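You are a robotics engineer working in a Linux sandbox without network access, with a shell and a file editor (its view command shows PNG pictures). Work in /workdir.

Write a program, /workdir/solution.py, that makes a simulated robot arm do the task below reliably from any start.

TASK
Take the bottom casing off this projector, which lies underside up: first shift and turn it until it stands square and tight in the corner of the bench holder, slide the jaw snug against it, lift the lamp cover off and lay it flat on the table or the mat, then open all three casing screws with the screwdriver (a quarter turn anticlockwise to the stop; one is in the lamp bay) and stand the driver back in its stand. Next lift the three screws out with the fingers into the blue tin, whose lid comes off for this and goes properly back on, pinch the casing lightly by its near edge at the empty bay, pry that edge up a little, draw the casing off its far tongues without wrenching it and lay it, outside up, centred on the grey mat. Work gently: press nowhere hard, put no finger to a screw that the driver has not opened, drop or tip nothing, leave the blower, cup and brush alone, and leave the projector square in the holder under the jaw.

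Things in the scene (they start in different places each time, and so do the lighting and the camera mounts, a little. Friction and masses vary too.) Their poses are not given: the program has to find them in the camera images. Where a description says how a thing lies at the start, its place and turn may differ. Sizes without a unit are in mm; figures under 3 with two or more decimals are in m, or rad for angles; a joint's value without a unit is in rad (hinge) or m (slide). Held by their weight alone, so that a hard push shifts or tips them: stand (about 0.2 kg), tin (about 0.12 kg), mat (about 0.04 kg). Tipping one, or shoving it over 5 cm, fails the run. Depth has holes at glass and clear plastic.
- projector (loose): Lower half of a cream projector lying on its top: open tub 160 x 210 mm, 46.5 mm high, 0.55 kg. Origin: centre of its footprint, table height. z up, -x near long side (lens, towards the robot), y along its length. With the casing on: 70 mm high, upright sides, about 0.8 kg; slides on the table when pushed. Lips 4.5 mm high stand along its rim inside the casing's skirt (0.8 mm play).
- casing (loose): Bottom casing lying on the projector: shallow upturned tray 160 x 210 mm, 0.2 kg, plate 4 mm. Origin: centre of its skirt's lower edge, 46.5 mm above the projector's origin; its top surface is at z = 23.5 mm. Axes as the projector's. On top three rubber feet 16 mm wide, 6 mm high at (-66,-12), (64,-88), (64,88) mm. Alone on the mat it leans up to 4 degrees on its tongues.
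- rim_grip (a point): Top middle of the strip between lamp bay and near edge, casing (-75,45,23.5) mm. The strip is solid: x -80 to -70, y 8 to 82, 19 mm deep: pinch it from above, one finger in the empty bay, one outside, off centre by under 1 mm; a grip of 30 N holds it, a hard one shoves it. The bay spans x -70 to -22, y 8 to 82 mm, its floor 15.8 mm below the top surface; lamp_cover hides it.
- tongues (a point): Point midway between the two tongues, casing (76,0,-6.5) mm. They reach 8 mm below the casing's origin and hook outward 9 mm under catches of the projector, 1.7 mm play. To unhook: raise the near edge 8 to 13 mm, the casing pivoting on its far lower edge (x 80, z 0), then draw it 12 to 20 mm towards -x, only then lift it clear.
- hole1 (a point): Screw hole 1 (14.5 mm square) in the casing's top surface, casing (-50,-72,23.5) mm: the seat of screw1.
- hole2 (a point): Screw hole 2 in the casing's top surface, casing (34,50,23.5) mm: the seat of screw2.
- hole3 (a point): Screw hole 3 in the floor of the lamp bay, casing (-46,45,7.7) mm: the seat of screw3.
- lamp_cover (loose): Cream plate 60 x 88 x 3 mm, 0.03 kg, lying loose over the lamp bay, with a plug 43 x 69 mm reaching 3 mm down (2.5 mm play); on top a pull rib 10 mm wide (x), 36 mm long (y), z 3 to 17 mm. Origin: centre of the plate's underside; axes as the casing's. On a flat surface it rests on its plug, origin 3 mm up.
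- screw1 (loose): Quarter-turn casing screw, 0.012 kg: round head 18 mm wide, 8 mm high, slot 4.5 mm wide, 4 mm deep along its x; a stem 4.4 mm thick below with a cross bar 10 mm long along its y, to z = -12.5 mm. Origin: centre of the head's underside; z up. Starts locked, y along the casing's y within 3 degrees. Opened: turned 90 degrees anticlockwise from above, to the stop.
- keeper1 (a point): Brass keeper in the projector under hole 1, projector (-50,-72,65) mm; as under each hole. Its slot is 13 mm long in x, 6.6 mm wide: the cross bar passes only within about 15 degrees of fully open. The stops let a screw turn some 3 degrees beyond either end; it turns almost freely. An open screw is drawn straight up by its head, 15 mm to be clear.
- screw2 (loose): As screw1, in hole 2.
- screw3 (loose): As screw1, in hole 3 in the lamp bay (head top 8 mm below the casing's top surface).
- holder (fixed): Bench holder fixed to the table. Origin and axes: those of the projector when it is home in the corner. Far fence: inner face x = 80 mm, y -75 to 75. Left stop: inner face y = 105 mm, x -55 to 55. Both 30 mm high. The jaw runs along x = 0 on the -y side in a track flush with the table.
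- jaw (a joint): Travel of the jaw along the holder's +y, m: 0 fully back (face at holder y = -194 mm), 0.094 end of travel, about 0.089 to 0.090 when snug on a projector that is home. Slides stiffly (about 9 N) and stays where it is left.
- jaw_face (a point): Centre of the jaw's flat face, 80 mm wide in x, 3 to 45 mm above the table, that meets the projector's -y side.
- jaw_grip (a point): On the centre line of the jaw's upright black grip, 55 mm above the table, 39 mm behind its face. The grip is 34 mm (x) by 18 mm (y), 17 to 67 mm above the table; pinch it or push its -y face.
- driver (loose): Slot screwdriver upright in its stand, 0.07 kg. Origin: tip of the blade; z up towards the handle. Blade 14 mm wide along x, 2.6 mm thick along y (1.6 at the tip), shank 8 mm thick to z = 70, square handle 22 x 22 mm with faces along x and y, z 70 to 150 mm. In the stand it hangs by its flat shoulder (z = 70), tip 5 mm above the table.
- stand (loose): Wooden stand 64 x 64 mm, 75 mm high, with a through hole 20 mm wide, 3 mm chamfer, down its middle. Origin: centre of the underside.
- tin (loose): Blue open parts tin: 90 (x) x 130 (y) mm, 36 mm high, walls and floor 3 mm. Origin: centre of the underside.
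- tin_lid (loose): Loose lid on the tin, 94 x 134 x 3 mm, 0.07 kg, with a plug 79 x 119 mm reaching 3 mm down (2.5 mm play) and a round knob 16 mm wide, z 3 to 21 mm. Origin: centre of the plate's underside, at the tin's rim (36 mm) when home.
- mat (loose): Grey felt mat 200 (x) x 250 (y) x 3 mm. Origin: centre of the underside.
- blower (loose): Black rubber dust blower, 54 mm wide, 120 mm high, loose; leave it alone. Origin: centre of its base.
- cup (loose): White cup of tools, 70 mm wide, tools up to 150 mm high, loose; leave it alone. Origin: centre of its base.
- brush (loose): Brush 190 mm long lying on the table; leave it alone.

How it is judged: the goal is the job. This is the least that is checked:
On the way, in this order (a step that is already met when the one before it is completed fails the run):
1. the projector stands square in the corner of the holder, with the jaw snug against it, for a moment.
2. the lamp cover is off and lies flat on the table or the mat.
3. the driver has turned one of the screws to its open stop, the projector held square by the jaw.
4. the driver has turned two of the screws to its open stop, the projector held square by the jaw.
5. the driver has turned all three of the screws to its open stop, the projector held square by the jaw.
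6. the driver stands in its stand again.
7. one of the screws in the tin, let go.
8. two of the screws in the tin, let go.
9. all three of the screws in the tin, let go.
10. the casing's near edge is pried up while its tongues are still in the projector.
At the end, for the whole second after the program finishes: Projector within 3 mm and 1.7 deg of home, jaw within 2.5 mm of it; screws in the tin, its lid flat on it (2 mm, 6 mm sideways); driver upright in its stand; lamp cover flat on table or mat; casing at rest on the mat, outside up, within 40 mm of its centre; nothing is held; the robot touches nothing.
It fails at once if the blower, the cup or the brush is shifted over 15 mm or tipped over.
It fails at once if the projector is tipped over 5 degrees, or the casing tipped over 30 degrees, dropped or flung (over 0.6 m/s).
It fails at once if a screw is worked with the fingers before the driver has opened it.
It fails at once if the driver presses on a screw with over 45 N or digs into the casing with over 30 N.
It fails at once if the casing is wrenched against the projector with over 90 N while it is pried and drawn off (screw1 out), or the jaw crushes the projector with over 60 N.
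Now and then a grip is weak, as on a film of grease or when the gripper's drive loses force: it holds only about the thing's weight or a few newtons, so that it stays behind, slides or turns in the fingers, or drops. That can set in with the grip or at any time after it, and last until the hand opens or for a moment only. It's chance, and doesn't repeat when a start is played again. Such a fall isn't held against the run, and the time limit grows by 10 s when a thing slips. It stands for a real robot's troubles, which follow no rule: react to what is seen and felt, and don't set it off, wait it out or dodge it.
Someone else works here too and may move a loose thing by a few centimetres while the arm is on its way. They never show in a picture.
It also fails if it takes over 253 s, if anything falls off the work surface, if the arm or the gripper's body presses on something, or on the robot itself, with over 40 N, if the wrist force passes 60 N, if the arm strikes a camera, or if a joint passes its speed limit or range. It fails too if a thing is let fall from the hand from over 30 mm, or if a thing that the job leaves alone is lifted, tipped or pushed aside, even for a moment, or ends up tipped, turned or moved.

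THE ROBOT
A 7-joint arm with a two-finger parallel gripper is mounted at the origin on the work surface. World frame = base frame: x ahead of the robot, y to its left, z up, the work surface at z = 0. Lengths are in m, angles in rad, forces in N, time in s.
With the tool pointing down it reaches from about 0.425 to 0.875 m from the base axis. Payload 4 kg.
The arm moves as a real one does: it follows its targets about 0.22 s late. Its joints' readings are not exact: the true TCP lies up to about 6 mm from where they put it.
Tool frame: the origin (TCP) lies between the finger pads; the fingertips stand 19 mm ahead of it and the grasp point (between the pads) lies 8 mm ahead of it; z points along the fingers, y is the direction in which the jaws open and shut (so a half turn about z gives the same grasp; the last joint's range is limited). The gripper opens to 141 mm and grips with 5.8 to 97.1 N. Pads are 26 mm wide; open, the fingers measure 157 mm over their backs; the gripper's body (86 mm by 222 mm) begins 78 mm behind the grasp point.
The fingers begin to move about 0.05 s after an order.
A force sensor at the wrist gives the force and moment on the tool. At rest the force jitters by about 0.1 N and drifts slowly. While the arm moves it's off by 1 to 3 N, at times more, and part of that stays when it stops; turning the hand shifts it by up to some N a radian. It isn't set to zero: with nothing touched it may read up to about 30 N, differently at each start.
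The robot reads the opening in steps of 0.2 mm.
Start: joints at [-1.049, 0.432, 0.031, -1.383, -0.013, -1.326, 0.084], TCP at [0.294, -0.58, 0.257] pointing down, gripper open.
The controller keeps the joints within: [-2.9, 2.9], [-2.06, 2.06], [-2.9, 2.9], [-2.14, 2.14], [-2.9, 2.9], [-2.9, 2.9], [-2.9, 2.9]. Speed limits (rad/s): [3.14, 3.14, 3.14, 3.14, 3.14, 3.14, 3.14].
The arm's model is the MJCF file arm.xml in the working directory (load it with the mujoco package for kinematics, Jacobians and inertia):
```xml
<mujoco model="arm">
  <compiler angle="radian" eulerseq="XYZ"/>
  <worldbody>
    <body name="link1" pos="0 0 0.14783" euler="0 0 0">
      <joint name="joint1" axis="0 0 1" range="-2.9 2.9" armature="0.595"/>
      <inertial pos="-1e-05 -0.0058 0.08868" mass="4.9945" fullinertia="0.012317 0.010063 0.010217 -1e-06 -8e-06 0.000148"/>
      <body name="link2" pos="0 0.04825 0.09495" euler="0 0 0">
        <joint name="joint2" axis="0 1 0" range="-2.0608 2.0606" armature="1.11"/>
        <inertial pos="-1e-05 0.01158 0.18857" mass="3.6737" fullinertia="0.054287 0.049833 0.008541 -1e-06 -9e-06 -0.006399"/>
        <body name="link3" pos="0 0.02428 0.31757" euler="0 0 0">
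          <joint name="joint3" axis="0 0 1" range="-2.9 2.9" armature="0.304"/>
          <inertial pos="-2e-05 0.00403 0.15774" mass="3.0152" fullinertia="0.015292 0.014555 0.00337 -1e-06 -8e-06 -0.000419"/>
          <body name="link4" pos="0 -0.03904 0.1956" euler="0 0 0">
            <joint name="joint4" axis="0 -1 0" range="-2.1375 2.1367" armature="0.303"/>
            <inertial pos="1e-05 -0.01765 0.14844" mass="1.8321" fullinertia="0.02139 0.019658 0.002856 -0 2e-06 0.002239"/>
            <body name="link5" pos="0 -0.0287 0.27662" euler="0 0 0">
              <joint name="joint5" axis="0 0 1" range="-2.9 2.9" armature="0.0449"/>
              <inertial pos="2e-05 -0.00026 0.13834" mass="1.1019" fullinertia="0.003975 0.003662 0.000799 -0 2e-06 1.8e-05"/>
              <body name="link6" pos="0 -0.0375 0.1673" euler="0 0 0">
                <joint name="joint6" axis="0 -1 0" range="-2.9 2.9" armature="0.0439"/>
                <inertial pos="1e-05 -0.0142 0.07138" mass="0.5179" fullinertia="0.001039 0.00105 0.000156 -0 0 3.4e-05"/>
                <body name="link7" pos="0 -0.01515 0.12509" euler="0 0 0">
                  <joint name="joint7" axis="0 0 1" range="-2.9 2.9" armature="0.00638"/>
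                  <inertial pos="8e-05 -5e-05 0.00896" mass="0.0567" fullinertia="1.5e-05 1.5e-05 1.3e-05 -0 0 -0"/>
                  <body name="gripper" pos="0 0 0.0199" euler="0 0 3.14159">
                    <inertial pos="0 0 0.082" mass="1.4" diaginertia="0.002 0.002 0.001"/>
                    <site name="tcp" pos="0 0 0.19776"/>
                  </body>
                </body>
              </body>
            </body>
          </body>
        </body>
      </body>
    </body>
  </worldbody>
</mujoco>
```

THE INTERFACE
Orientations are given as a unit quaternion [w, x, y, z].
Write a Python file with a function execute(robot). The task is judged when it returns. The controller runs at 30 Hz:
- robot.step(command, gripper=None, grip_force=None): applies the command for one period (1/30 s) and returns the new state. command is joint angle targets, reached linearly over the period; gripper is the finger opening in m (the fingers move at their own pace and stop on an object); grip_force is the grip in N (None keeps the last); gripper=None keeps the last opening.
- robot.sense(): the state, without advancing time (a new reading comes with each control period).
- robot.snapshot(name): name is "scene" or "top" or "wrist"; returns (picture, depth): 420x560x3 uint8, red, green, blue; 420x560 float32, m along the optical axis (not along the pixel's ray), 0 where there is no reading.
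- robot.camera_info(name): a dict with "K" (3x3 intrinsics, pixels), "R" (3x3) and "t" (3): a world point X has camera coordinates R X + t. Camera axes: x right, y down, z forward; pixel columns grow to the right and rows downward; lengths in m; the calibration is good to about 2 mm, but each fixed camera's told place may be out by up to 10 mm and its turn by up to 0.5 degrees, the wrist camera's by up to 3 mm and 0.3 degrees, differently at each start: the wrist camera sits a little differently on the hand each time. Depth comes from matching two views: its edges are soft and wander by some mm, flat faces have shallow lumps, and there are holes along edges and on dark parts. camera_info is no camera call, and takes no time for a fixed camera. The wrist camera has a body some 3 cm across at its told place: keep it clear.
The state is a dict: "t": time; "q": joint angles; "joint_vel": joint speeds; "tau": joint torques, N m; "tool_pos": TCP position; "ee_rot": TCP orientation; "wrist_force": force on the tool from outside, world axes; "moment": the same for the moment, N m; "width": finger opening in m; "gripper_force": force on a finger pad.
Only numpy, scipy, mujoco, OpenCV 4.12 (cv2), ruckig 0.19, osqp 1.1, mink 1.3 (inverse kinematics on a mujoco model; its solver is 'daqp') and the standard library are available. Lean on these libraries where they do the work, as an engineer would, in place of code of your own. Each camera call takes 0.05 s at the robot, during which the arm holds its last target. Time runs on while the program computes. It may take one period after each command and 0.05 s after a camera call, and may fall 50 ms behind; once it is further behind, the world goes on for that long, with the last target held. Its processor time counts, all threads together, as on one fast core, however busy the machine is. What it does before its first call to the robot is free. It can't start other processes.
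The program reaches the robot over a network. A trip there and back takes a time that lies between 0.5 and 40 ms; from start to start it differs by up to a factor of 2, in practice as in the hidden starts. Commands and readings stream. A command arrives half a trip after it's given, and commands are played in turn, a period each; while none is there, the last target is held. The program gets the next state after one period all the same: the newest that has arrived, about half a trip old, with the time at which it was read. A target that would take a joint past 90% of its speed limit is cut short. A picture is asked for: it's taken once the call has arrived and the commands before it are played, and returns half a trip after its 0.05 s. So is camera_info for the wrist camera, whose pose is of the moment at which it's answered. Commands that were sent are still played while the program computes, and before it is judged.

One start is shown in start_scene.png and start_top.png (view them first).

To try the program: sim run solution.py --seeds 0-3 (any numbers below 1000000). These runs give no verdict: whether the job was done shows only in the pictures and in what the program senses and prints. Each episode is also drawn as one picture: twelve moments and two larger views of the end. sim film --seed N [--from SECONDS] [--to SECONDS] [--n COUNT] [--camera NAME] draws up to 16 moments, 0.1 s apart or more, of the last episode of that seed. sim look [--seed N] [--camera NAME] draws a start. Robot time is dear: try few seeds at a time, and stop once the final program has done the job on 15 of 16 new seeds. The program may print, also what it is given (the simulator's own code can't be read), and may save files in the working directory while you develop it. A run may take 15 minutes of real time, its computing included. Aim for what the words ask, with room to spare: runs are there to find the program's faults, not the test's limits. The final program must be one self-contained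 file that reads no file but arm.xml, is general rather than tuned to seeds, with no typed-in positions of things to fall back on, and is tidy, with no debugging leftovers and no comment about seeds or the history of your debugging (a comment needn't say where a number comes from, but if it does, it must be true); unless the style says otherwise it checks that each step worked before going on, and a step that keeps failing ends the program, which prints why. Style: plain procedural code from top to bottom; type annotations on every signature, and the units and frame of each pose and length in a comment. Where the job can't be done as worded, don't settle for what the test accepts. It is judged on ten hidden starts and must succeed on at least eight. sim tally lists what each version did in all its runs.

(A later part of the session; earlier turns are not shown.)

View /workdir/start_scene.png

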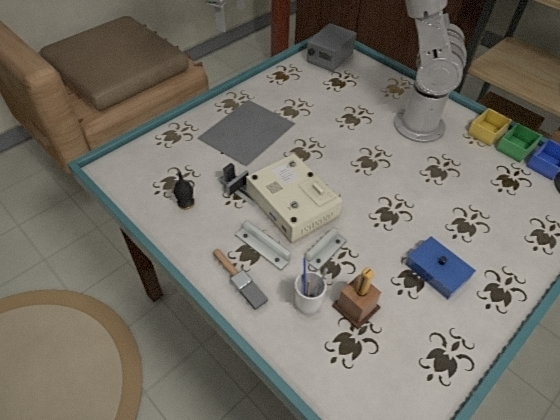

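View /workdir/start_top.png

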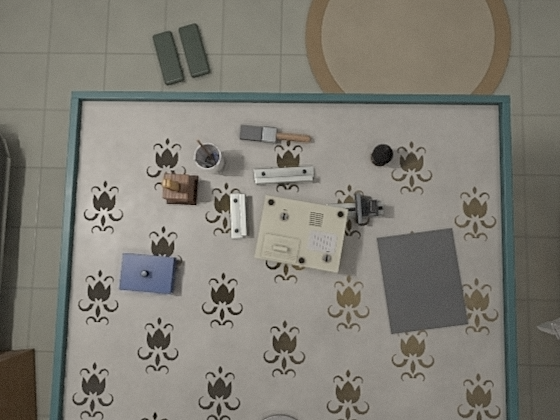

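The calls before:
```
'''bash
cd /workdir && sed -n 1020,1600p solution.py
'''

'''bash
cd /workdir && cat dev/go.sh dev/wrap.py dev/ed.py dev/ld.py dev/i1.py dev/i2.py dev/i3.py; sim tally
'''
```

```text
        bench.poses[name], arm.lost_at = pose_of(*arm.lost_at[:3], bench.poses[name][3]), None
    return bench.poses[name]


def sight_cover(arm: Arm, bench: Bench) -> Array:
    set_fingers(arm, 0.07)
    cover = sight(arm, bench, last_known(arm, bench, "cover"),
                  lambda guess: at(upright(guess), z=0.055, turn=QUARTER), find_cover)
    bench.poses["cover"] = cover
    return cover


def remove_cover(arm: Arm, bench: Bench) -> None:
    """Lift the lamp cover by its rib and lay it on bare table."""
    if not arm.holding:
        grasp = at(sight_cover(arm, bench), z=0.002, turn=QUARTER)
        note_loose_things(look_down(arm), bench)
        reach_for(arm, grasp, 0.035, 0.02)
        pinch(arm, (0.007, 0.013), 25.0)
        go(arm, raised(arm.target, 0.018), BRISK)
    spot = free_spot(bench, arm.target, 0.054)
    travel(arm, bench, raised(spot, 0.028), (-0.044, 0.044, -0.030, 0.030, -0.008))
    bench.poses["cover"] = at(spot, z=0.006, turn=-QUARTER)
    set_down(arm, raised(spot, 0.008))
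    let_go(arm, 0.035, 0.03)
    cover = sight_cover(arm, bench)
    print("cover", cover)
    note(bench, "cover", cover, (0.060, 0.088, 0.020))
    require(np.linalg.norm(cover[4:]) < 0.025 and cover[2] < 0.015, "the lamp cover does not lie flat")
    bench.poses["lid"] = bench.poses["tin"]


def sight_driver(arm: Arm, bench: Bench) -> Array:
    """Pose of the top of the driver in its stand, which is noted as an obstacle."""
    set_fingers(arm, 0.06)
    top = sight(arm, bench, bench.poses["stand"], lambda guess: pose_of(*guess[:2], 0.19, guess[3]),
                lambda view, _: find_driver(view))
    note(bench, "stand", top, STAND_BOX)
    note(bench, "handle", top, HANDLE_BOX)
    return top


def driver_box(grip: Array) -> tuple[float, ...]:
    """The box round the held driver: m, hand frame, x range, y range and lowest z."""
    return min(grip[0], 0.0) - 0.011, max(grip[0], 0.0) + 0.011, -0.011, 0.011, grip[2] - 0.004


def sits_right(grip: Array) -> bool:
    """Whether the driver's pose in the hand frame is the one it was taken up with."""
    return abs(grip[0]) < 0.0035 and abs(grip[2] + DRIVER_GRIP) < 0.004 and abs(grip[5]) < 0.025


def lower_into_stand(arm: Arm, stand: Array, grip: Array) -> None:
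    """Feel for the hole in the stand's top (a pose) with the driver's tip, lower it in and let go."""
    home = hand_for(raised(stand, -DRIVER_SHOULDER), grip)
    if arm.target[2] > home[2] + DRIVER_SHOULDER:
        for x, y in 0.005 * np.array([(0, 0), (1, 0), (-1, 0), (0, 1), (0, -1), (1, 1), (-1, -1), (1, -1), (-1, 1)]):
            home = hand_for(at(stand, x, y, -DRIVER_SHOULDER), grip)
            go(arm, raised(home, DRIVER_SHOULDER + 0.008))
            settle(arm, 0.001)
            if not press(arm, 3.0, (raised(home, DRIVER_SHOULDER - 0.012), 0.025)):
                break
            go(arm, raised(home, DRIVER_SHOULDER + 0.008), BRISK)
        else:
            raise Fault("the blade does not find the stand's hole")
    set_down(arm, home)
    let_go(arm, 0.045, 0.09)


def gather_driver(arm: Arm, bench: Bench) -> None:
    """Take the fallen driver up from above, turn the hand level and put it into its stand."""
    set_fingers(arm, FULL_OPENING)
    stand = sight(arm, bench, bench.poses["stand"], lambda guess: pose_of(*guess[:2], 0.17),
                  lambda view, _: find_stand(view))
    note(bench, "stand", stand, STAND_BOX)
    bench.solids.pop("handle", None)
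    handle = search(arm, bench, [bench.poses["driver"], stand, bench.poses["projector"]],
                    lambda view: find_fallen_driver(view, stand))
    handle = sight(arm, bench, handle, lambda guess: pose_of(*guess[:2], guess[2] + 0.12, 0.0),
                   lambda view, _: find_fallen_driver(view, stand))
    bench.poses["driver"] = handle
    bearing = np.arctan2(handle[1], handle[0])
    yaw = np.clip(nearest_turn(handle[3], bearing), bearing - 2.75, bearing + 2.75)
    slope = np.arcsin(rotation(handle).as_matrix()[2, 0])
    grasp = pose_of(*handle[:2], handle[2] - 0.008, yaw)
    set_fingers(arm, 0.04)
    travel(arm, bench, raised(grasp, 0.03))
    set_fingers(arm, 0.04, wait=True)
    settle(arm, 0.001)
    press(arm, 4.0, (grasp, 0.03))
    pinch(arm, (0.019, 0.028), 45.0)
    grip = np.array([-0.110 * np.cos(slope), 0.0, handle[2] - measured(arm)[2] - 0.110 * np.sin(slope),
                     0.0, 0.0, QUARTER - slope])
    go(arm, raised(arm.target, 0.03), BRISK)
    if slope < -0.1:  # held like this, standing it up would take the wrist down to the table
        spot = free_spot(bench, arm.target, 0.11)
        spot[3] = np.arctan2(spot[1], spot[0]) + QUARTER
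        lying = hand_for(swung(at(spot, -0.110, 0.0, 0.011), at(spot, -0.110, 0.0, 0.011), QUARTER), grip)
        travel(arm, bench, raised(lying, 0.03), (-0.11, 0.04, -0.011, 0.011, -0.03))
        set_down(arm, lying)
        bench.poses["driver"] = spot
        let_go(arm, 0.04, 0.05)
        raise Fault("the driver lay with its blade up, and now lies flat")

    def room(yaw: float) -> float:
        points = np.vstack([points for name, points in bench.solids.items() if name != "stand"])
        wrist = at(pose_of(*stand[:3], yaw), x=-TIP_TO_WRIST)
        clear = gaps(points[points[:, 2] > 0.06], pose_of(*stand[:3], yaw), (-0.42, 0.0, -0.115, 0.115))
        return clear.min(initial=0.04) - 0.2 * abs(np.linalg.norm(wrist[:2]) - 0.74)

    stand[3] = max(np.arctan2(stand[1], stand[0]) + np.radians(np.arange(-120, 121, 10)), key=room)
    above = hand_for(raised(stand, 0.03), grip)
    go(arm, raised(arm.target, 0.27 - arm.target[2]))
    go(arm, pose_of(*above[:2], 0.27, above[3]))
    go(arm, raised(above, 0.27 - above[2]))
    lower_into_stand(arm, stand, grip)
    go(arm, raised(arm.target, 0.27 - arm.target[2]))
    go(arm, pose_of(*stand[:2], 0.27, stand[3]))
    bench.poses["stand"][3] = 0.0


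def driver_in_stand(arm: Arm, bench: Bench) -> Array:
    """Pose of the top of the driver in its stand, where it is first put if it has fallen."""
    bench.poses.setdefault("driver", bench.poses["stand"])
    last_known(arm, bench, "driver")
    with suppress(Fault):
        return sight_driver(arm, bench)
    gather_driver(arm, bench)
    return sight_driver(arm, bench)


def take_driver(arm: Arm, bench: Bench) -> None:
    """Draw the driver out of its stand, its blade along the hand's x."""
    top = driver_in_stand(arm, bench)
    reach_for(arm, raised(top, DRIVER_GRIP - DRIVER_TOP), 0.045, DRIVER_TOP - DRIVER_GRIP + 0.008)
    pinch(arm, (0.019, 0.025), 45.0)
    go(arm, raised(arm.target, DRIVER_SHOULDER + 0.016), 0.2, 10.0)
    grip = find_driver_grip(look(arm))
    if not sits_right(grip):
        lower_into_stand(arm, raised(top, DRIVER_SHOULDER - DRIVER_TOP), grip)
        raise Fault("the driver slid in the fingers")
    del bench.solids["handle"]
    bench.poses["grip"] = grip


def check_driver(arm: Arm, bench: Bench, view: View, rest: Array) -> None:
    """If the driver has slid, stand it on its tip at a resting pose and take hold of it afresh."""
    grip = bench.poses["grip"] = find_driver_grip(view)
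    if sits_right(grip):
        return
    tip = at(view.hand, *grip[:3])
    if tip[2] < rest[2] + 0.005:
        rest = pose_of(*tip[:3], rest[3])
    go(arm, raised(hand_for(rest, grip), 0.002), BRISK)
    press(arm, 2.0, (raised(arm.target, -0.006), CREEP))
    set_fingers(arm, 0.030, wait=True)
    go(arm, raised(rest, DRIVER_GRIP), BRISK)
    pinch(arm, (0.019, 0.025), 45.0)
    bench.poses["grip"] = pose_of(0.0, 0.0, -DRIVER_GRIP)
    go(arm, raised(arm.target, 0.02), BRISK)
    raise Fault("the driver slid in the fingers")


def is_open(screw: Array, seat: Array) -> bool:
    return abs(nearest_turn(screw[3] - seat[3] - QUARTER, 0.0, np.pi)) < 0.14


def turn_screw(arm: Arm, bench: Bench, screw: Array, seat: Array) -> None:
    """Put the blade into the slot of a screw (the pose of its top) and turn it to the stop."""
    grip = upright(bench.poses["grip"])
    slot = pose_of(*screw[:2], screw[2] - SLOT_DEPTH, nearest_turn(screw[3], seat[3] + 0.7, np.pi))
    for sideways in (0.0, 0.0012, -0.0012):
        home = hand_for(at(slot, y=sideways), grip)
        go(arm, raised(home, SLOT_DEPTH + 0.003), BRISK)
        settle(arm, 0.0004)
        press(arm, 2.0, (raised(home, -0.004), CREEP))
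        print("depth", (measured(arm) - home)[2] * 1e3)
        if measured(arm)[2] < home[2] + 0.002:
            break
        go(arm, raised(home, SLOT_DEPTH + 0.003), BRISK)
    else:
        raise Fault("the blade does not find the slot")
    tip = at(raised(arm.target, 0.0004), *grip[:3])
    # The blade has some 15 degrees of play in the slot, so the screw meets its stop at about 108.
    rest = load(arm)
    move(arm, hand_for(pose_of(*tip[:3], seat[3] + np.radians(114)), grip), 0.27, lambda: rest[5] - load(arm)[5] > 0.25)
    settle(arm, 0.002)
    go(arm, at(arm.target, turn=-0.2))
    go(arm, raised(arm.target, 0.006), SLOW)
    go(arm, raised(arm.target, 0.010))
    check_driver(arm, bench, look(arm), pose_of(*tip[:3], arm.target[3]))


def open_screws(arm: Arm, bench: Bench, shut: list[int]) -> None:
    """Turn the shut screws with the driver, striking each off the list once it is seen open."""
    if arm.holding:
        bench.poses["grip"] = find_driver_grip(look(arm))
    else:
        take_driver(arm, bench)
    seats = [at(bench.poses["projector"], *seat) for seat in SEATS]
    for _ in range(2 * len(shut) + 1):
        index = shut[0]
        beside = at(seats[index], x=-0.016)
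        grip = bench.poses["grip"]
        travel(arm, bench, hand_for(raised(beside, HEAD_HEIGHT + 0.014), grip), driver_box(grip))
        view = look(arm)
        check_driver(arm, bench, view, beside)
        screws = {}
        for other in list(shut):
            with suppress(Fault):
                screws[other] = find_screw(view, seats[other])
                if is_open(screws[other], seats[other]):
                    shut.remove(other)
        require(index in screws, "a screw is not to be seen")
        if index in shut:
            turn_screw(arm, bench, screws[index], seats[index])
            shut.append(shut.pop(0))
        if not shut:
            return
    raise Fault("a screw will not open")


def return_driver(arm: Arm, bench: Bench) -> None:
    """Stand the driver back in its stand."""
    if arm.holding:
        grip, yaw = find_driver_grip(look(arm)), bench.poses["stand"][3]
        stand = sight(arm, bench, bench.poses["stand"],
                      lambda guess: hand_for(at(pose_of(*guess[:2], 0.092, yaw), x=-0.045), grip),
                      lambda view, _: find_stand(view), driver_box(grip))
        stand[3] = yaw
        note(bench, "stand", stand, STAND_BOX)
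        grip = find_driver_grip(look(arm))
        travel(arm, bench, hand_for(raised(stand, 0.016), grip), driver_box(grip))
        lower_into_stand(arm, stand, grip)
    driver_in_stand(arm, bench)


def sight_lid(arm: Arm, bench: Bench) -> Array:
    set_fingers(arm, 0.11)
    lid = sight(arm, bench, last_known(arm, bench, "lid"), lambda guess: raised(upright(guess), 0.09), find_lid)
    bench.poses["lid"] = lid
    return lid


def take_lid(arm: Arm, bench: Bench, lid: Array) -> None:
    """Lift the lid, seen at a pose, by its knob."""
    grasp = roomiest(bench, at(lid, z=0.003))
    reach_for(arm, grasp, 0.04, 0.022)
    pinch(arm, (0.013, 0.019), 35.0)
    bench.poses["grip"] = pose_of(0.0, 0.0, -0.003, lid[3] - grasp[3])
    bench.solids.pop("lid", None)
    go(arm, raised(arm.target, 0.008), SLOW)
    go(arm, raised(arm.target, 0.012))


def remove_lid(arm: Arm, bench: Bench) -> None:
    """Take the lid off the tin and lay it on bare table."""
    if not arm.holding:
        lid = sight_lid(arm, bench)
        if lid[2] > 0.03 and np.linalg.norm(lid[4:]) < 0.02 and apart(lid, bench.poses["tin"]) < 0.07:
            note(bench, "tin", lid, (*TIN_BOX[:2], 0.036))
        take_lid(arm, bench, lid)
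    spot = free_spot(bench, arm.target, 0.082)
    travel(arm, bench, raised(spot, 0.029), LID_CARGO)
    set_down(arm, raised(spot, 0.009))
    note(bench, "lid", at(spot, z=0.006, turn=bench.poses["grip"][3]), (*TIN_BOX[:2], 0.024))
    require(measured(arm)[2] < 0.018, "the lid did not reach the table")
    let_go(arm, 0.036, 0.03)


def draw_screw(arm: Arm, screw: Array, seat: Array) -> None:
    """Draw an opened screw (the pose of its top) out by its head, easing it along its keeper."""
    skew = nearest_turn(screw[3] - seat[3] - QUARTER, 0.0, np.pi)
    grasp = pose_of(*screw[:2], screw[2] - HEAD_HEIGHT + 0.001, seat[3] + skew)
    go(arm, grasp, BRISK, 8.0)
    pinch(arm, (0.013, 0.020), 25.0)
    grasp = at(arm.target, turn=-skew)
    for along in (0.0, 0.0013, -0.0013, 0.0026, -0.0026):
        if along != 0.0 or abs(skew) > 0.06:
            go(arm, at(grasp, x=along), SLOW)
            settle(arm)
        if not press(arm, 5.0, (at(grasp, x=along, z=0.017), 0.03)):
            require(arm.holding, "the screw slipped out of the fingers")
            return
        print("caught", along, measured(arm)[2] - grasp[2])
    go(arm, grasp, SLOW)
    let_go(arm, 0.036, 0.02)
    raise Fault("the screw is caught in its keeper")


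def gather_screw(arm: Arm, bench: Bench, index: int) -> None:
    """Look for a screw that has fallen, and take it up unless it has fallen into the tin."""
    casing, tin = bench.poses["projector"], bench.poses["tin"]
    fixtures = [at(casing, *foot) for foot in FEET] + [bench.poses["lid"]]
    fixtures += [at(casing, *SEATS[other]) for other in range(3) if other != index and other not in bench.stored]

    def find_stray(view: View, near: Array) -> Array:
        with suppress(Fault):
            if count_screws(view, find_tin(view, tin)) > len(bench.stored):
                return tin
        strays = [screw for screw in find_loose_screws(view, bench)
                  if min(apart(screw, fixture) for fixture in fixtures) > 0.012
                  and gaps(screw[None, :3], tin, (-0.045, 0.045, -0.065, 0.065))[0] > 0.0]
        require(len(strays) > 0, "the fallen screw is not to be seen")
        return min(strays, key=lambda screw: apart(screw, near))

    fell = bench.poses["screw"]
    screw = search(arm, bench, [fell, tin, (tin + casing) / 2, casing], lambda view: find_stray(view, fell))
    if screw is tin:
        return
    set_fingers(arm, 0.06)
    screw = sight(arm, bench, screw, lambda guess: pose_of(*guess[:2], guess[2] + 0.06, guess[3]), find_stray)
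    bench.poses["screw"] = screw
    set_fingers(arm, 0.032, wait=True)
    go(arm, raised(screw, 0.03))
    settle(arm, 0.001)
    press(arm, 4.0, (raised(screw, 0.0015), 0.025))
    pinch(arm, (0.004, 0.026), 25.0)
    go(arm, raised(arm.target, 0.02), BRISK)


def store_screw(arm: Arm, bench: Bench, index: int) -> None:
    """Bring one screw into the tin, from its seat or from wherever it has fallen."""
    seat = at(bench.poses["projector"], *SEATS[index])
    bench.poses.setdefault("screw", seat)
    if not arm.holding and apart(last_known(arm, bench, "screw"), seat) < 0.015:
        set_fingers(arm, 0.036)
        travel(arm, bench, raised(seat, 0.035))
        screw = None
        with suppress(Fault):
            screw = find_screw(look(arm), seat)
        if screw is not None:
            print("pick", index, local(seat, screw[:3]) * 1e3, np.degrees(screw[3] - seat[3]))
            draw_screw(arm, screw, seat)
    if not arm.holding:
        gather_screw(arm, bench, index)
    if arm.holding:
        tin = sight(arm, bench, bench.poses["tin"], lambda guess: at(pose_of(*guess[:2], 0.10, guess[3]), x=-0.01),
                    find_tin, (-0.012, 0.012, -0.012, 0.012, -0.014))
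        note(bench, "tin", tin, (*TIN_BOX[:2], 0.036))
        spot = roomiest(bench, at(tin, *TIN_PLACES[len(bench.stored)], -0.033 + 0.0135))
        go(arm, raised(spot, 0.045))
        set_down(arm, spot)
        require(arm.holding, "the screw slipped out of the fingers")
        require(measured(arm)[2] < tin[2] - 0.005, "the screw did not get down into the tin")
        let_go(arm, 0.027, 0.04)
    bench.stored.append(index)
    del bench.poses["screw"]


def replace_lid(arm: Arm, bench: Bench) -> None:
    """Put the lid back on the tin, its plug inside the rim."""
    if not arm.holding:
        take_lid(arm, bench, sight_lid(arm, bench))
    grip = bench.poses["grip"]
    tin = sight(arm, bench, bench.poses["tin"],
                lambda guess: hand_for(at(pose_of(*guess[:2], 0.11, guess[3]), x=-0.075), grip), find_tin, LID_CARGO)
    print("tin", tin - bench.poses["tin"])
    note(bench, "tin", tin, (*TIN_BOX[:2], 0.036))
    home = hand_for(raised(tin, 0.003), grip)
    go(arm, raised(home, 0.02))
    settle(arm, 0.001)
    set_down(arm, home)
    print("lid on", (measured(arm) - home)[2])
    bench.poses["lid"] = raised(tin, 0.003)
    let_go(arm, 0.04, 0.03)
    lid = sight_lid(arm, bench)
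    print("lid", local(tin, lid[:3]) * 1e3, np.degrees(lid[3:] - tin[3:]))
    require(apart(lid, tin) < 0.005 and abs(lid[2] - tin[2] - 0.003) < 0.0013
            and np.linalg.norm(lid[4:]) < 0.018, "the lid is not properly on")
    note(bench, "tin", tin, TIN_BOX)


def rim_hand(casing: Array) -> Array:
    """The hand pose that pinches the rim of the casing at a pose."""
    return at(casing, *RIM_GRIP[:2], RIM_GRIP[2] - RIM_DEPTH, QUARTER)


def sight_casing(arm: Arm, bench: Bench) -> Array:
    set_fingers(arm, FULL_OPENING)
    if arm.lost_at is not None:
        bench.poses["casing"], arm.lost_at = at(upright(arm.lost_at), -0.045, -0.075, turn=-QUARTER), None
    casing = sight(arm, bench, bench.poses["casing"],
                   lambda guess: at(upright(guess), -0.01, 0.0, 0.20, QUARTER),
                   lambda view, guess: find_casing(view, guess[3]))
    bench.poses["casing"] = casing
    return casing


def pinch_rim(arm: Arm, casing: Array) -> Array:
    """Pinch the rim of the casing seen at a pose; returns its pose as the fingers find it."""
    set_fingers(arm, 0.06)
    go(arm, at(casing, RIM_GRIP[0], -0.02, RIM_GRIP[2] + 0.04, QUARTER))
    foot = at(casing, *FEET[0], CASING_TOP + FOOT_RISE)
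    shifts = [seen - foot[:3] for seen in find_feet(look(arm)) if apart(seen, foot) < 0.005]
    require(len(shifts) == 1, "the casing is not where it was")
    print("shift", shifts[0] * 1e3)
    casing = casing + pose_of(*shifts[0])
    reach_for(arm, rim_hand(casing), 0.028, 0.026)
    pinch(arm, (0.007, 0.013), 30.0)
    return casing + arm.target - rim_hand(casing)


def check_casing(arm: Arm, back: Array) -> None:
    """If the casing has sunk in the fingers, lower it towards a hand pose and let go."""
    sag = find_casing_sag(look(arm))
    print("sag", sag * 1e3)
    if arm.holding and abs(sag[0]) < 0.003 and abs(sag).max() < 0.012:
        return
    if arm.holding:
        press(arm, 6.0, (back, 0.025))
    let_go(arm, 0.028, 0.04)
    raise Fault("the casing slid in the fingers")


def remove_casing(arm: Arm, bench: Bench) -> None:
    """Pry the casing's near edge up, draw it off its tongues and lay it on the mat."""
    home = bench.poses["projector"]
    bench.poses.setdefault("casing", home)
    if not arm.holding:
        casing = sight_casing(arm, bench)
        drawn = -local(home, casing[:3])[0]
        print("casing", local(home, casing[:3]) * 1e3, np.degrees(casing[3:] - home[3:]))
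        casing = pinch_rim(arm, upright(casing) if np.linalg.norm(casing[4:]) < 0.015 else casing)
        if apart(casing, home) < 0.013:
            far_edge = upright(at(casing, *FAR_EDGE))
            pried = swung(at(far_edge, x=-FAR_EDGE[0]), far_edge, PRY_ANGLE)
            go(arm, rim_hand(pried), 0.025, 25.0)
            check_casing(arm, rim_hand(casing))
            casing = pried + at(far_edge, x=drawn - DRAW) - far_edge
            go(arm, rim_hand(casing), 0.02, 25.0)
            settle(arm, 0.001)
            bench.poses["casing"] = casing
        go(arm, raised(arm.target, 0.024), SLOW, 15.0)
        check_casing(arm, rim_hand(casing))
    note(bench, "projector", home, (*PROJECTOR_BOX[:2], 0.060))
    with suppress(Fault):
        bench.poses["mat"] = find_mat(look_down(arm)) - bench.top_error
    mat = bench.poses["mat"]
    mat = pose_of(*mat[:3], nearest_turn(mat[3], np.arctan2(mat[1], mat[0]), np.pi))
    rests = swung(raised(mat, 0.008), at(mat, x=0.080), -0.05)
    travel(arm, bench, raised(rim_hand(rests), 0.025), (-0.150, 0.060, -0.155, 0.005, -0.025))
    set_down(arm, rim_hand(rests))
    print("casing down", (measured(arm) - rim_hand(rests))[2])
    bench.poses["casing"] = rests
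    let_go(arm, 0.028, 0.04)
    set_fingers(arm, FULL_OPENING)
    go(arm, at(mat, 0.0, -0.01, 0.29, QUARTER))
    view = look(arm)
    casing = bench.poses["casing"] = find_casing(view, mat[3])
    with suppress(Fault):
        mat = bench.poses["mat"] = find_mat(view)
        print("mat seen")
    print("casing", casing - mat)
    require(apart(casing, mat) < 0.02 and casing[2] < mat[2] + 0.012, "the casing does not lie centred on the mat")


def attempt(arm: Arm, bench: Bench, job: Callable[..., None], *details: Any) -> None:
    """Do a job, starting it again from what is then seen whenever it goes wrong."""
    for _ in range(TRIES):
        try:
            job(arm, bench, *details)
            arm.lost_at = None
            return
        except Fault as fault:
            print(f"{job.__name__}: {fault}")
        if not arm.holding:
            move(arm, raised(arm.target, 0.04), BRISK, lambda: False)
    raise Fault(f"{job.__name__} failed {TRIES} times")


def execute(robot: Any) -> None:
    arm = connect(robot)
    try:
        bench = survey(arm)
        attempt(arm, bench, calibrate)
        attempt(arm, bench, seat_projector)
        attempt(arm, bench, close_jaw)
        attempt(arm, bench, remove_cover)
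        attempt(arm, bench, open_screws, [1, 2, 0])
        attempt(arm, bench, return_driver)
        attempt(arm, bench, remove_lid)
        for index in (1, 2, 0):
            attempt(arm, bench, store_screw, index)
        attempt(arm, bench, replace_lid)
        attempt(arm, bench, remove_casing)
    except Fault as fault:
        print(f"Stopped: {fault}.")
    else:
        print("Done: the casing lies on the mat.")
```

```text
#!/bin/bash
# usage: go.sh seeds [extra.py]
cd /workdir; r=dev/run_$$.py; cat solution.py dev/wrap.py $2 > $r
sim run $r --seeds $1 > dev/out_$$.txt; rm $r
python - <<P
import re,os,shutil
t=open('dev/out_$$.txt').read()
for b in re.split(r'(?m)^(?=seed \d+: )',t):
    m=re.match(r'seed (\d+):',b);d=re.search(r'DIR (\S+)',b)
    if m and d: shutil.rmtree(f'data/s{m[1]}',ignore_errors=True);os.rename(d[1],f'data/s{m[1]}')
print(re.sub(r'.*DIR .*\n','',t))
P


# ---- dev wrapper
import pickle as _pk, sys as _sys, traceback as _tb, time as _time, builtins as _b
np.set_printoptions(precision=4, suppress=True, linewidth=170)
_LOG, _VIEWS, _TXT, _ARM = [], [], [], []
_real_execute, _real_step, _real_look, _real_down, _real_connect = execute, step, look, look_down, connect
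def _stack():
    f=_sys._getframe(2);out=[]
    while f and len(out)<9: out.append(f.f_code.co_name);f=f.f_back
    return out
def connect(robot):
    a=_real_connect(robot);_ARM.append(a);return a
def print(*a):
    s=(f"[{_ARM[0].state['t']:.1f}] " if _ARM else '')+' '.join(f'{x:.4f}' if isinstance(x,(float,np.floating)) else str(x).replace('\n',' ') for x in a);_TXT.append(s);_b.print(s)
_HOOK=[]
def step(arm,pose,opening=None,grip=None):
    for h in _HOOK: opening,grip=h(arm,opening,grip,_stack())
    _real_step(arm,pose,opening,grip);_LOG.append(dict(arm.state,cmd=pose.copy(),qc=arm.joints.q.copy(),fn=_stack()))
def _keep(v,arm,st):
    _VIEWS.append(dict(t=arm.state['t'],fn=st,rgb=v.rgb,points=v.points,height=v.height.astype(np.float32),lens=v.lens,eye=v.eye,gaze=v.gaze,hand=v.hand));return v
def look(arm,*a): return _keep(_real_look(arm,*a),arm,_stack())
def look_down(arm,*a): return _keep(_real_down(arm,*a),arm,_stack())
def execute(robot):
    try: _real_execute(robot)
    except Exception: print(_tb.format_exc())
    print('end')
    import os
    d=f'/workdir/data/run_{_time.time_ns()}';os.mkdir(d);_b.print('DIR',d)
    _pk.dump((_LOG,_TXT),open(d+'/log.pkl','wb'))
    for i,v in enumerate(_VIEWS): _pk.dump(v,open(d+f'/v{i:03d}.pkl','wb'))

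def _inject(*specs):
    specs=list(specs);st=dict(p=None,n=0)
    def hook(arm,opening,grip,stack):
        if not arm.holding: st['p']=None
        elif st['p'] is None: st['p']=np.array(arm.state['tool_pos'])
        if st['n']>0:
            st['n']-=1
            return (0.0 if st['n']==0 else None),grip
        if st['p'] is not None:
            for sp in specs:
                if sp[0] in stack and np.linalg.norm((arm.state['tool_pos']-st['p'])[:2])>sp[1]:
                    specs.remove(sp);st['n']=sp[2] if len(sp)>2 else 8;print('INJECT',sp);return arm.state['width']+(0.008 if len(sp)==2 else 0.002),grip
        return opening,grip
    _HOOK.append(hook)
s=open('/workdir/solution.py').read()
def rep(a,b):
    global s
    assert s.count(a)>=1,a
    s=s.replace(a,b)
def cut(a,b,new):
    global s
    i=s.index(a);j=s.index(b,i) if b else len(s)
    s=s[:i]+new+s[j:]
def save(): open('/workdir/solution.py','w').write(s)
import sys,glob,pickle,time,os;sys.path[:0]=['/workdir','/workdir/dev'];os.chdir('/workdir')
from solution import *
from mont import *
np.set_printoptions(precision=4,suppress=True,linewidth=170)
def ld(s):
    L,T=pickle.load(open(f'data/s{s}/log.pkl','rb'));V=[pickle.load(open(f,'rb')) for f in sorted(glob.glob(f'data/s{s}/v*.pkl'))]
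    out=[]
    for v in V:
        w=View(*[v[k] for k in('rgb','points','height','lens','eye','gaze','hand')]);w.t=v['t'];w.fn=v['fn'];out.append(w)
    return L,out
def lab(v,k=''):
    im=v.rgb[...,::-1].copy();cv2.putText(im,f'{k} {v.t:.1f} {v.fn[0]}',(4,410),0,0.6,(0,255,255),1,cv2.LINE_AA);return im
def hm(v,lo=-0.01,hi=0.1):
    z=v.points[...,2];h=cv2.applyColorMap((np.clip(np.nan_to_num(z-lo)/(hi-lo),0,1)*255).astype(np.uint8),cv2.COLORMAP_TURBO);h[np.isnan(z)]=0;return h
def trace(L,a,b):
    L=[x for x in L if a<=x['t']<=b];g=lambda k:np.array([x[k] for x in L])
    H=np.array([hand_pose(x,x['cmd'][3]) for x in L])
    plot(g('t'),[('pos mm',(H[:,:3]-H[0,:3])*1e3),('yaw',np.degrees(np.c_[H[:,3],g('cmd')[:,3]])),('F',g('wrist_force')-L[0]['wrist_force']),('M',g('moment')-L[0]['moment']),('w',g('width')*1e3),('gf',g('gripper_force'))])
_inject(('open_screws',0.2,2),('store_screw',0.13))
_inject(('remove_lid',0.06),('remove_casing',0.12),('store_screw',0.03))
_inject(('replace_lid',0.1),('return_driver',0.12))
versions 1-5: 28 runs
version 6, dev/run.py: 1 runs, on seeds 0; peak wrist force 16 N, highest fall 0 mm, largest shift of a thing to be left alone 0 mm
version 7, dev/run.py: 1 runs, on seeds 100; peak wrist force 2 N, highest fall 0 mm, largest shift of a thing to be left alone 0 mm
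version 8, dev/run.py: 1 runs, on seeds 101; peak wrist force 2 N, highest fall 0 mm, largest shift of a thing to be left alone 0 mm
version 9, dev/run.py: 1 runs, on seeds 0; peak wrist force 17 N, highest fall 0 mm, largest shift of a thing to be left alone 0 mm
version 10, dev/run.py: 1 runs, on seeds 0; peak wrist force 24 N, highest fall 1 mm, largest shift of a thing to be left alone 0 mm
version 11, dev/run_14551.py: 4 runs, on seeds 3-6; peak wrist force 25 N, highest fall 0 mm, largest shift of a thing to be left alone 0 mm
version 12, dev/run_26063.py: 1 runs, on seeds 8; peak wrist force 24 N, highest fall 25 mm, largest shift of a thing to be left alone 0 mm
version 13, dev/run_26064.py: 1 runs, on seeds 10; peak wrist force 23 N, highest fall 7 mm, largest shift of a thing to be left alone 0 mm
version 14, dev/run_26062.py: 1 runs, on seeds 7; peak wrist force 24 N, highest fall 68 mm, largest shift of a thing to be left alone 0 mm
version 15, dev/run_1701.py: 1 runs, on seeds 11; peak wrist force 25 N, highest fall 71 mm, largest shift of a thing to be left alone 0 mm
version 16, dev/run_1703.py: 1 runs, on seeds 10; peak wrist force 23 N, highest fall 147 mm, largest shift of a thing to be left alone 0 mm
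version 17, dev/run_1702.py: 1 runs, on seeds 8; peak wrist force 24 N, highest fall 109 mm, largest shift of a thing to be left alone 0 mm
The program as it stands hasn't run.
```

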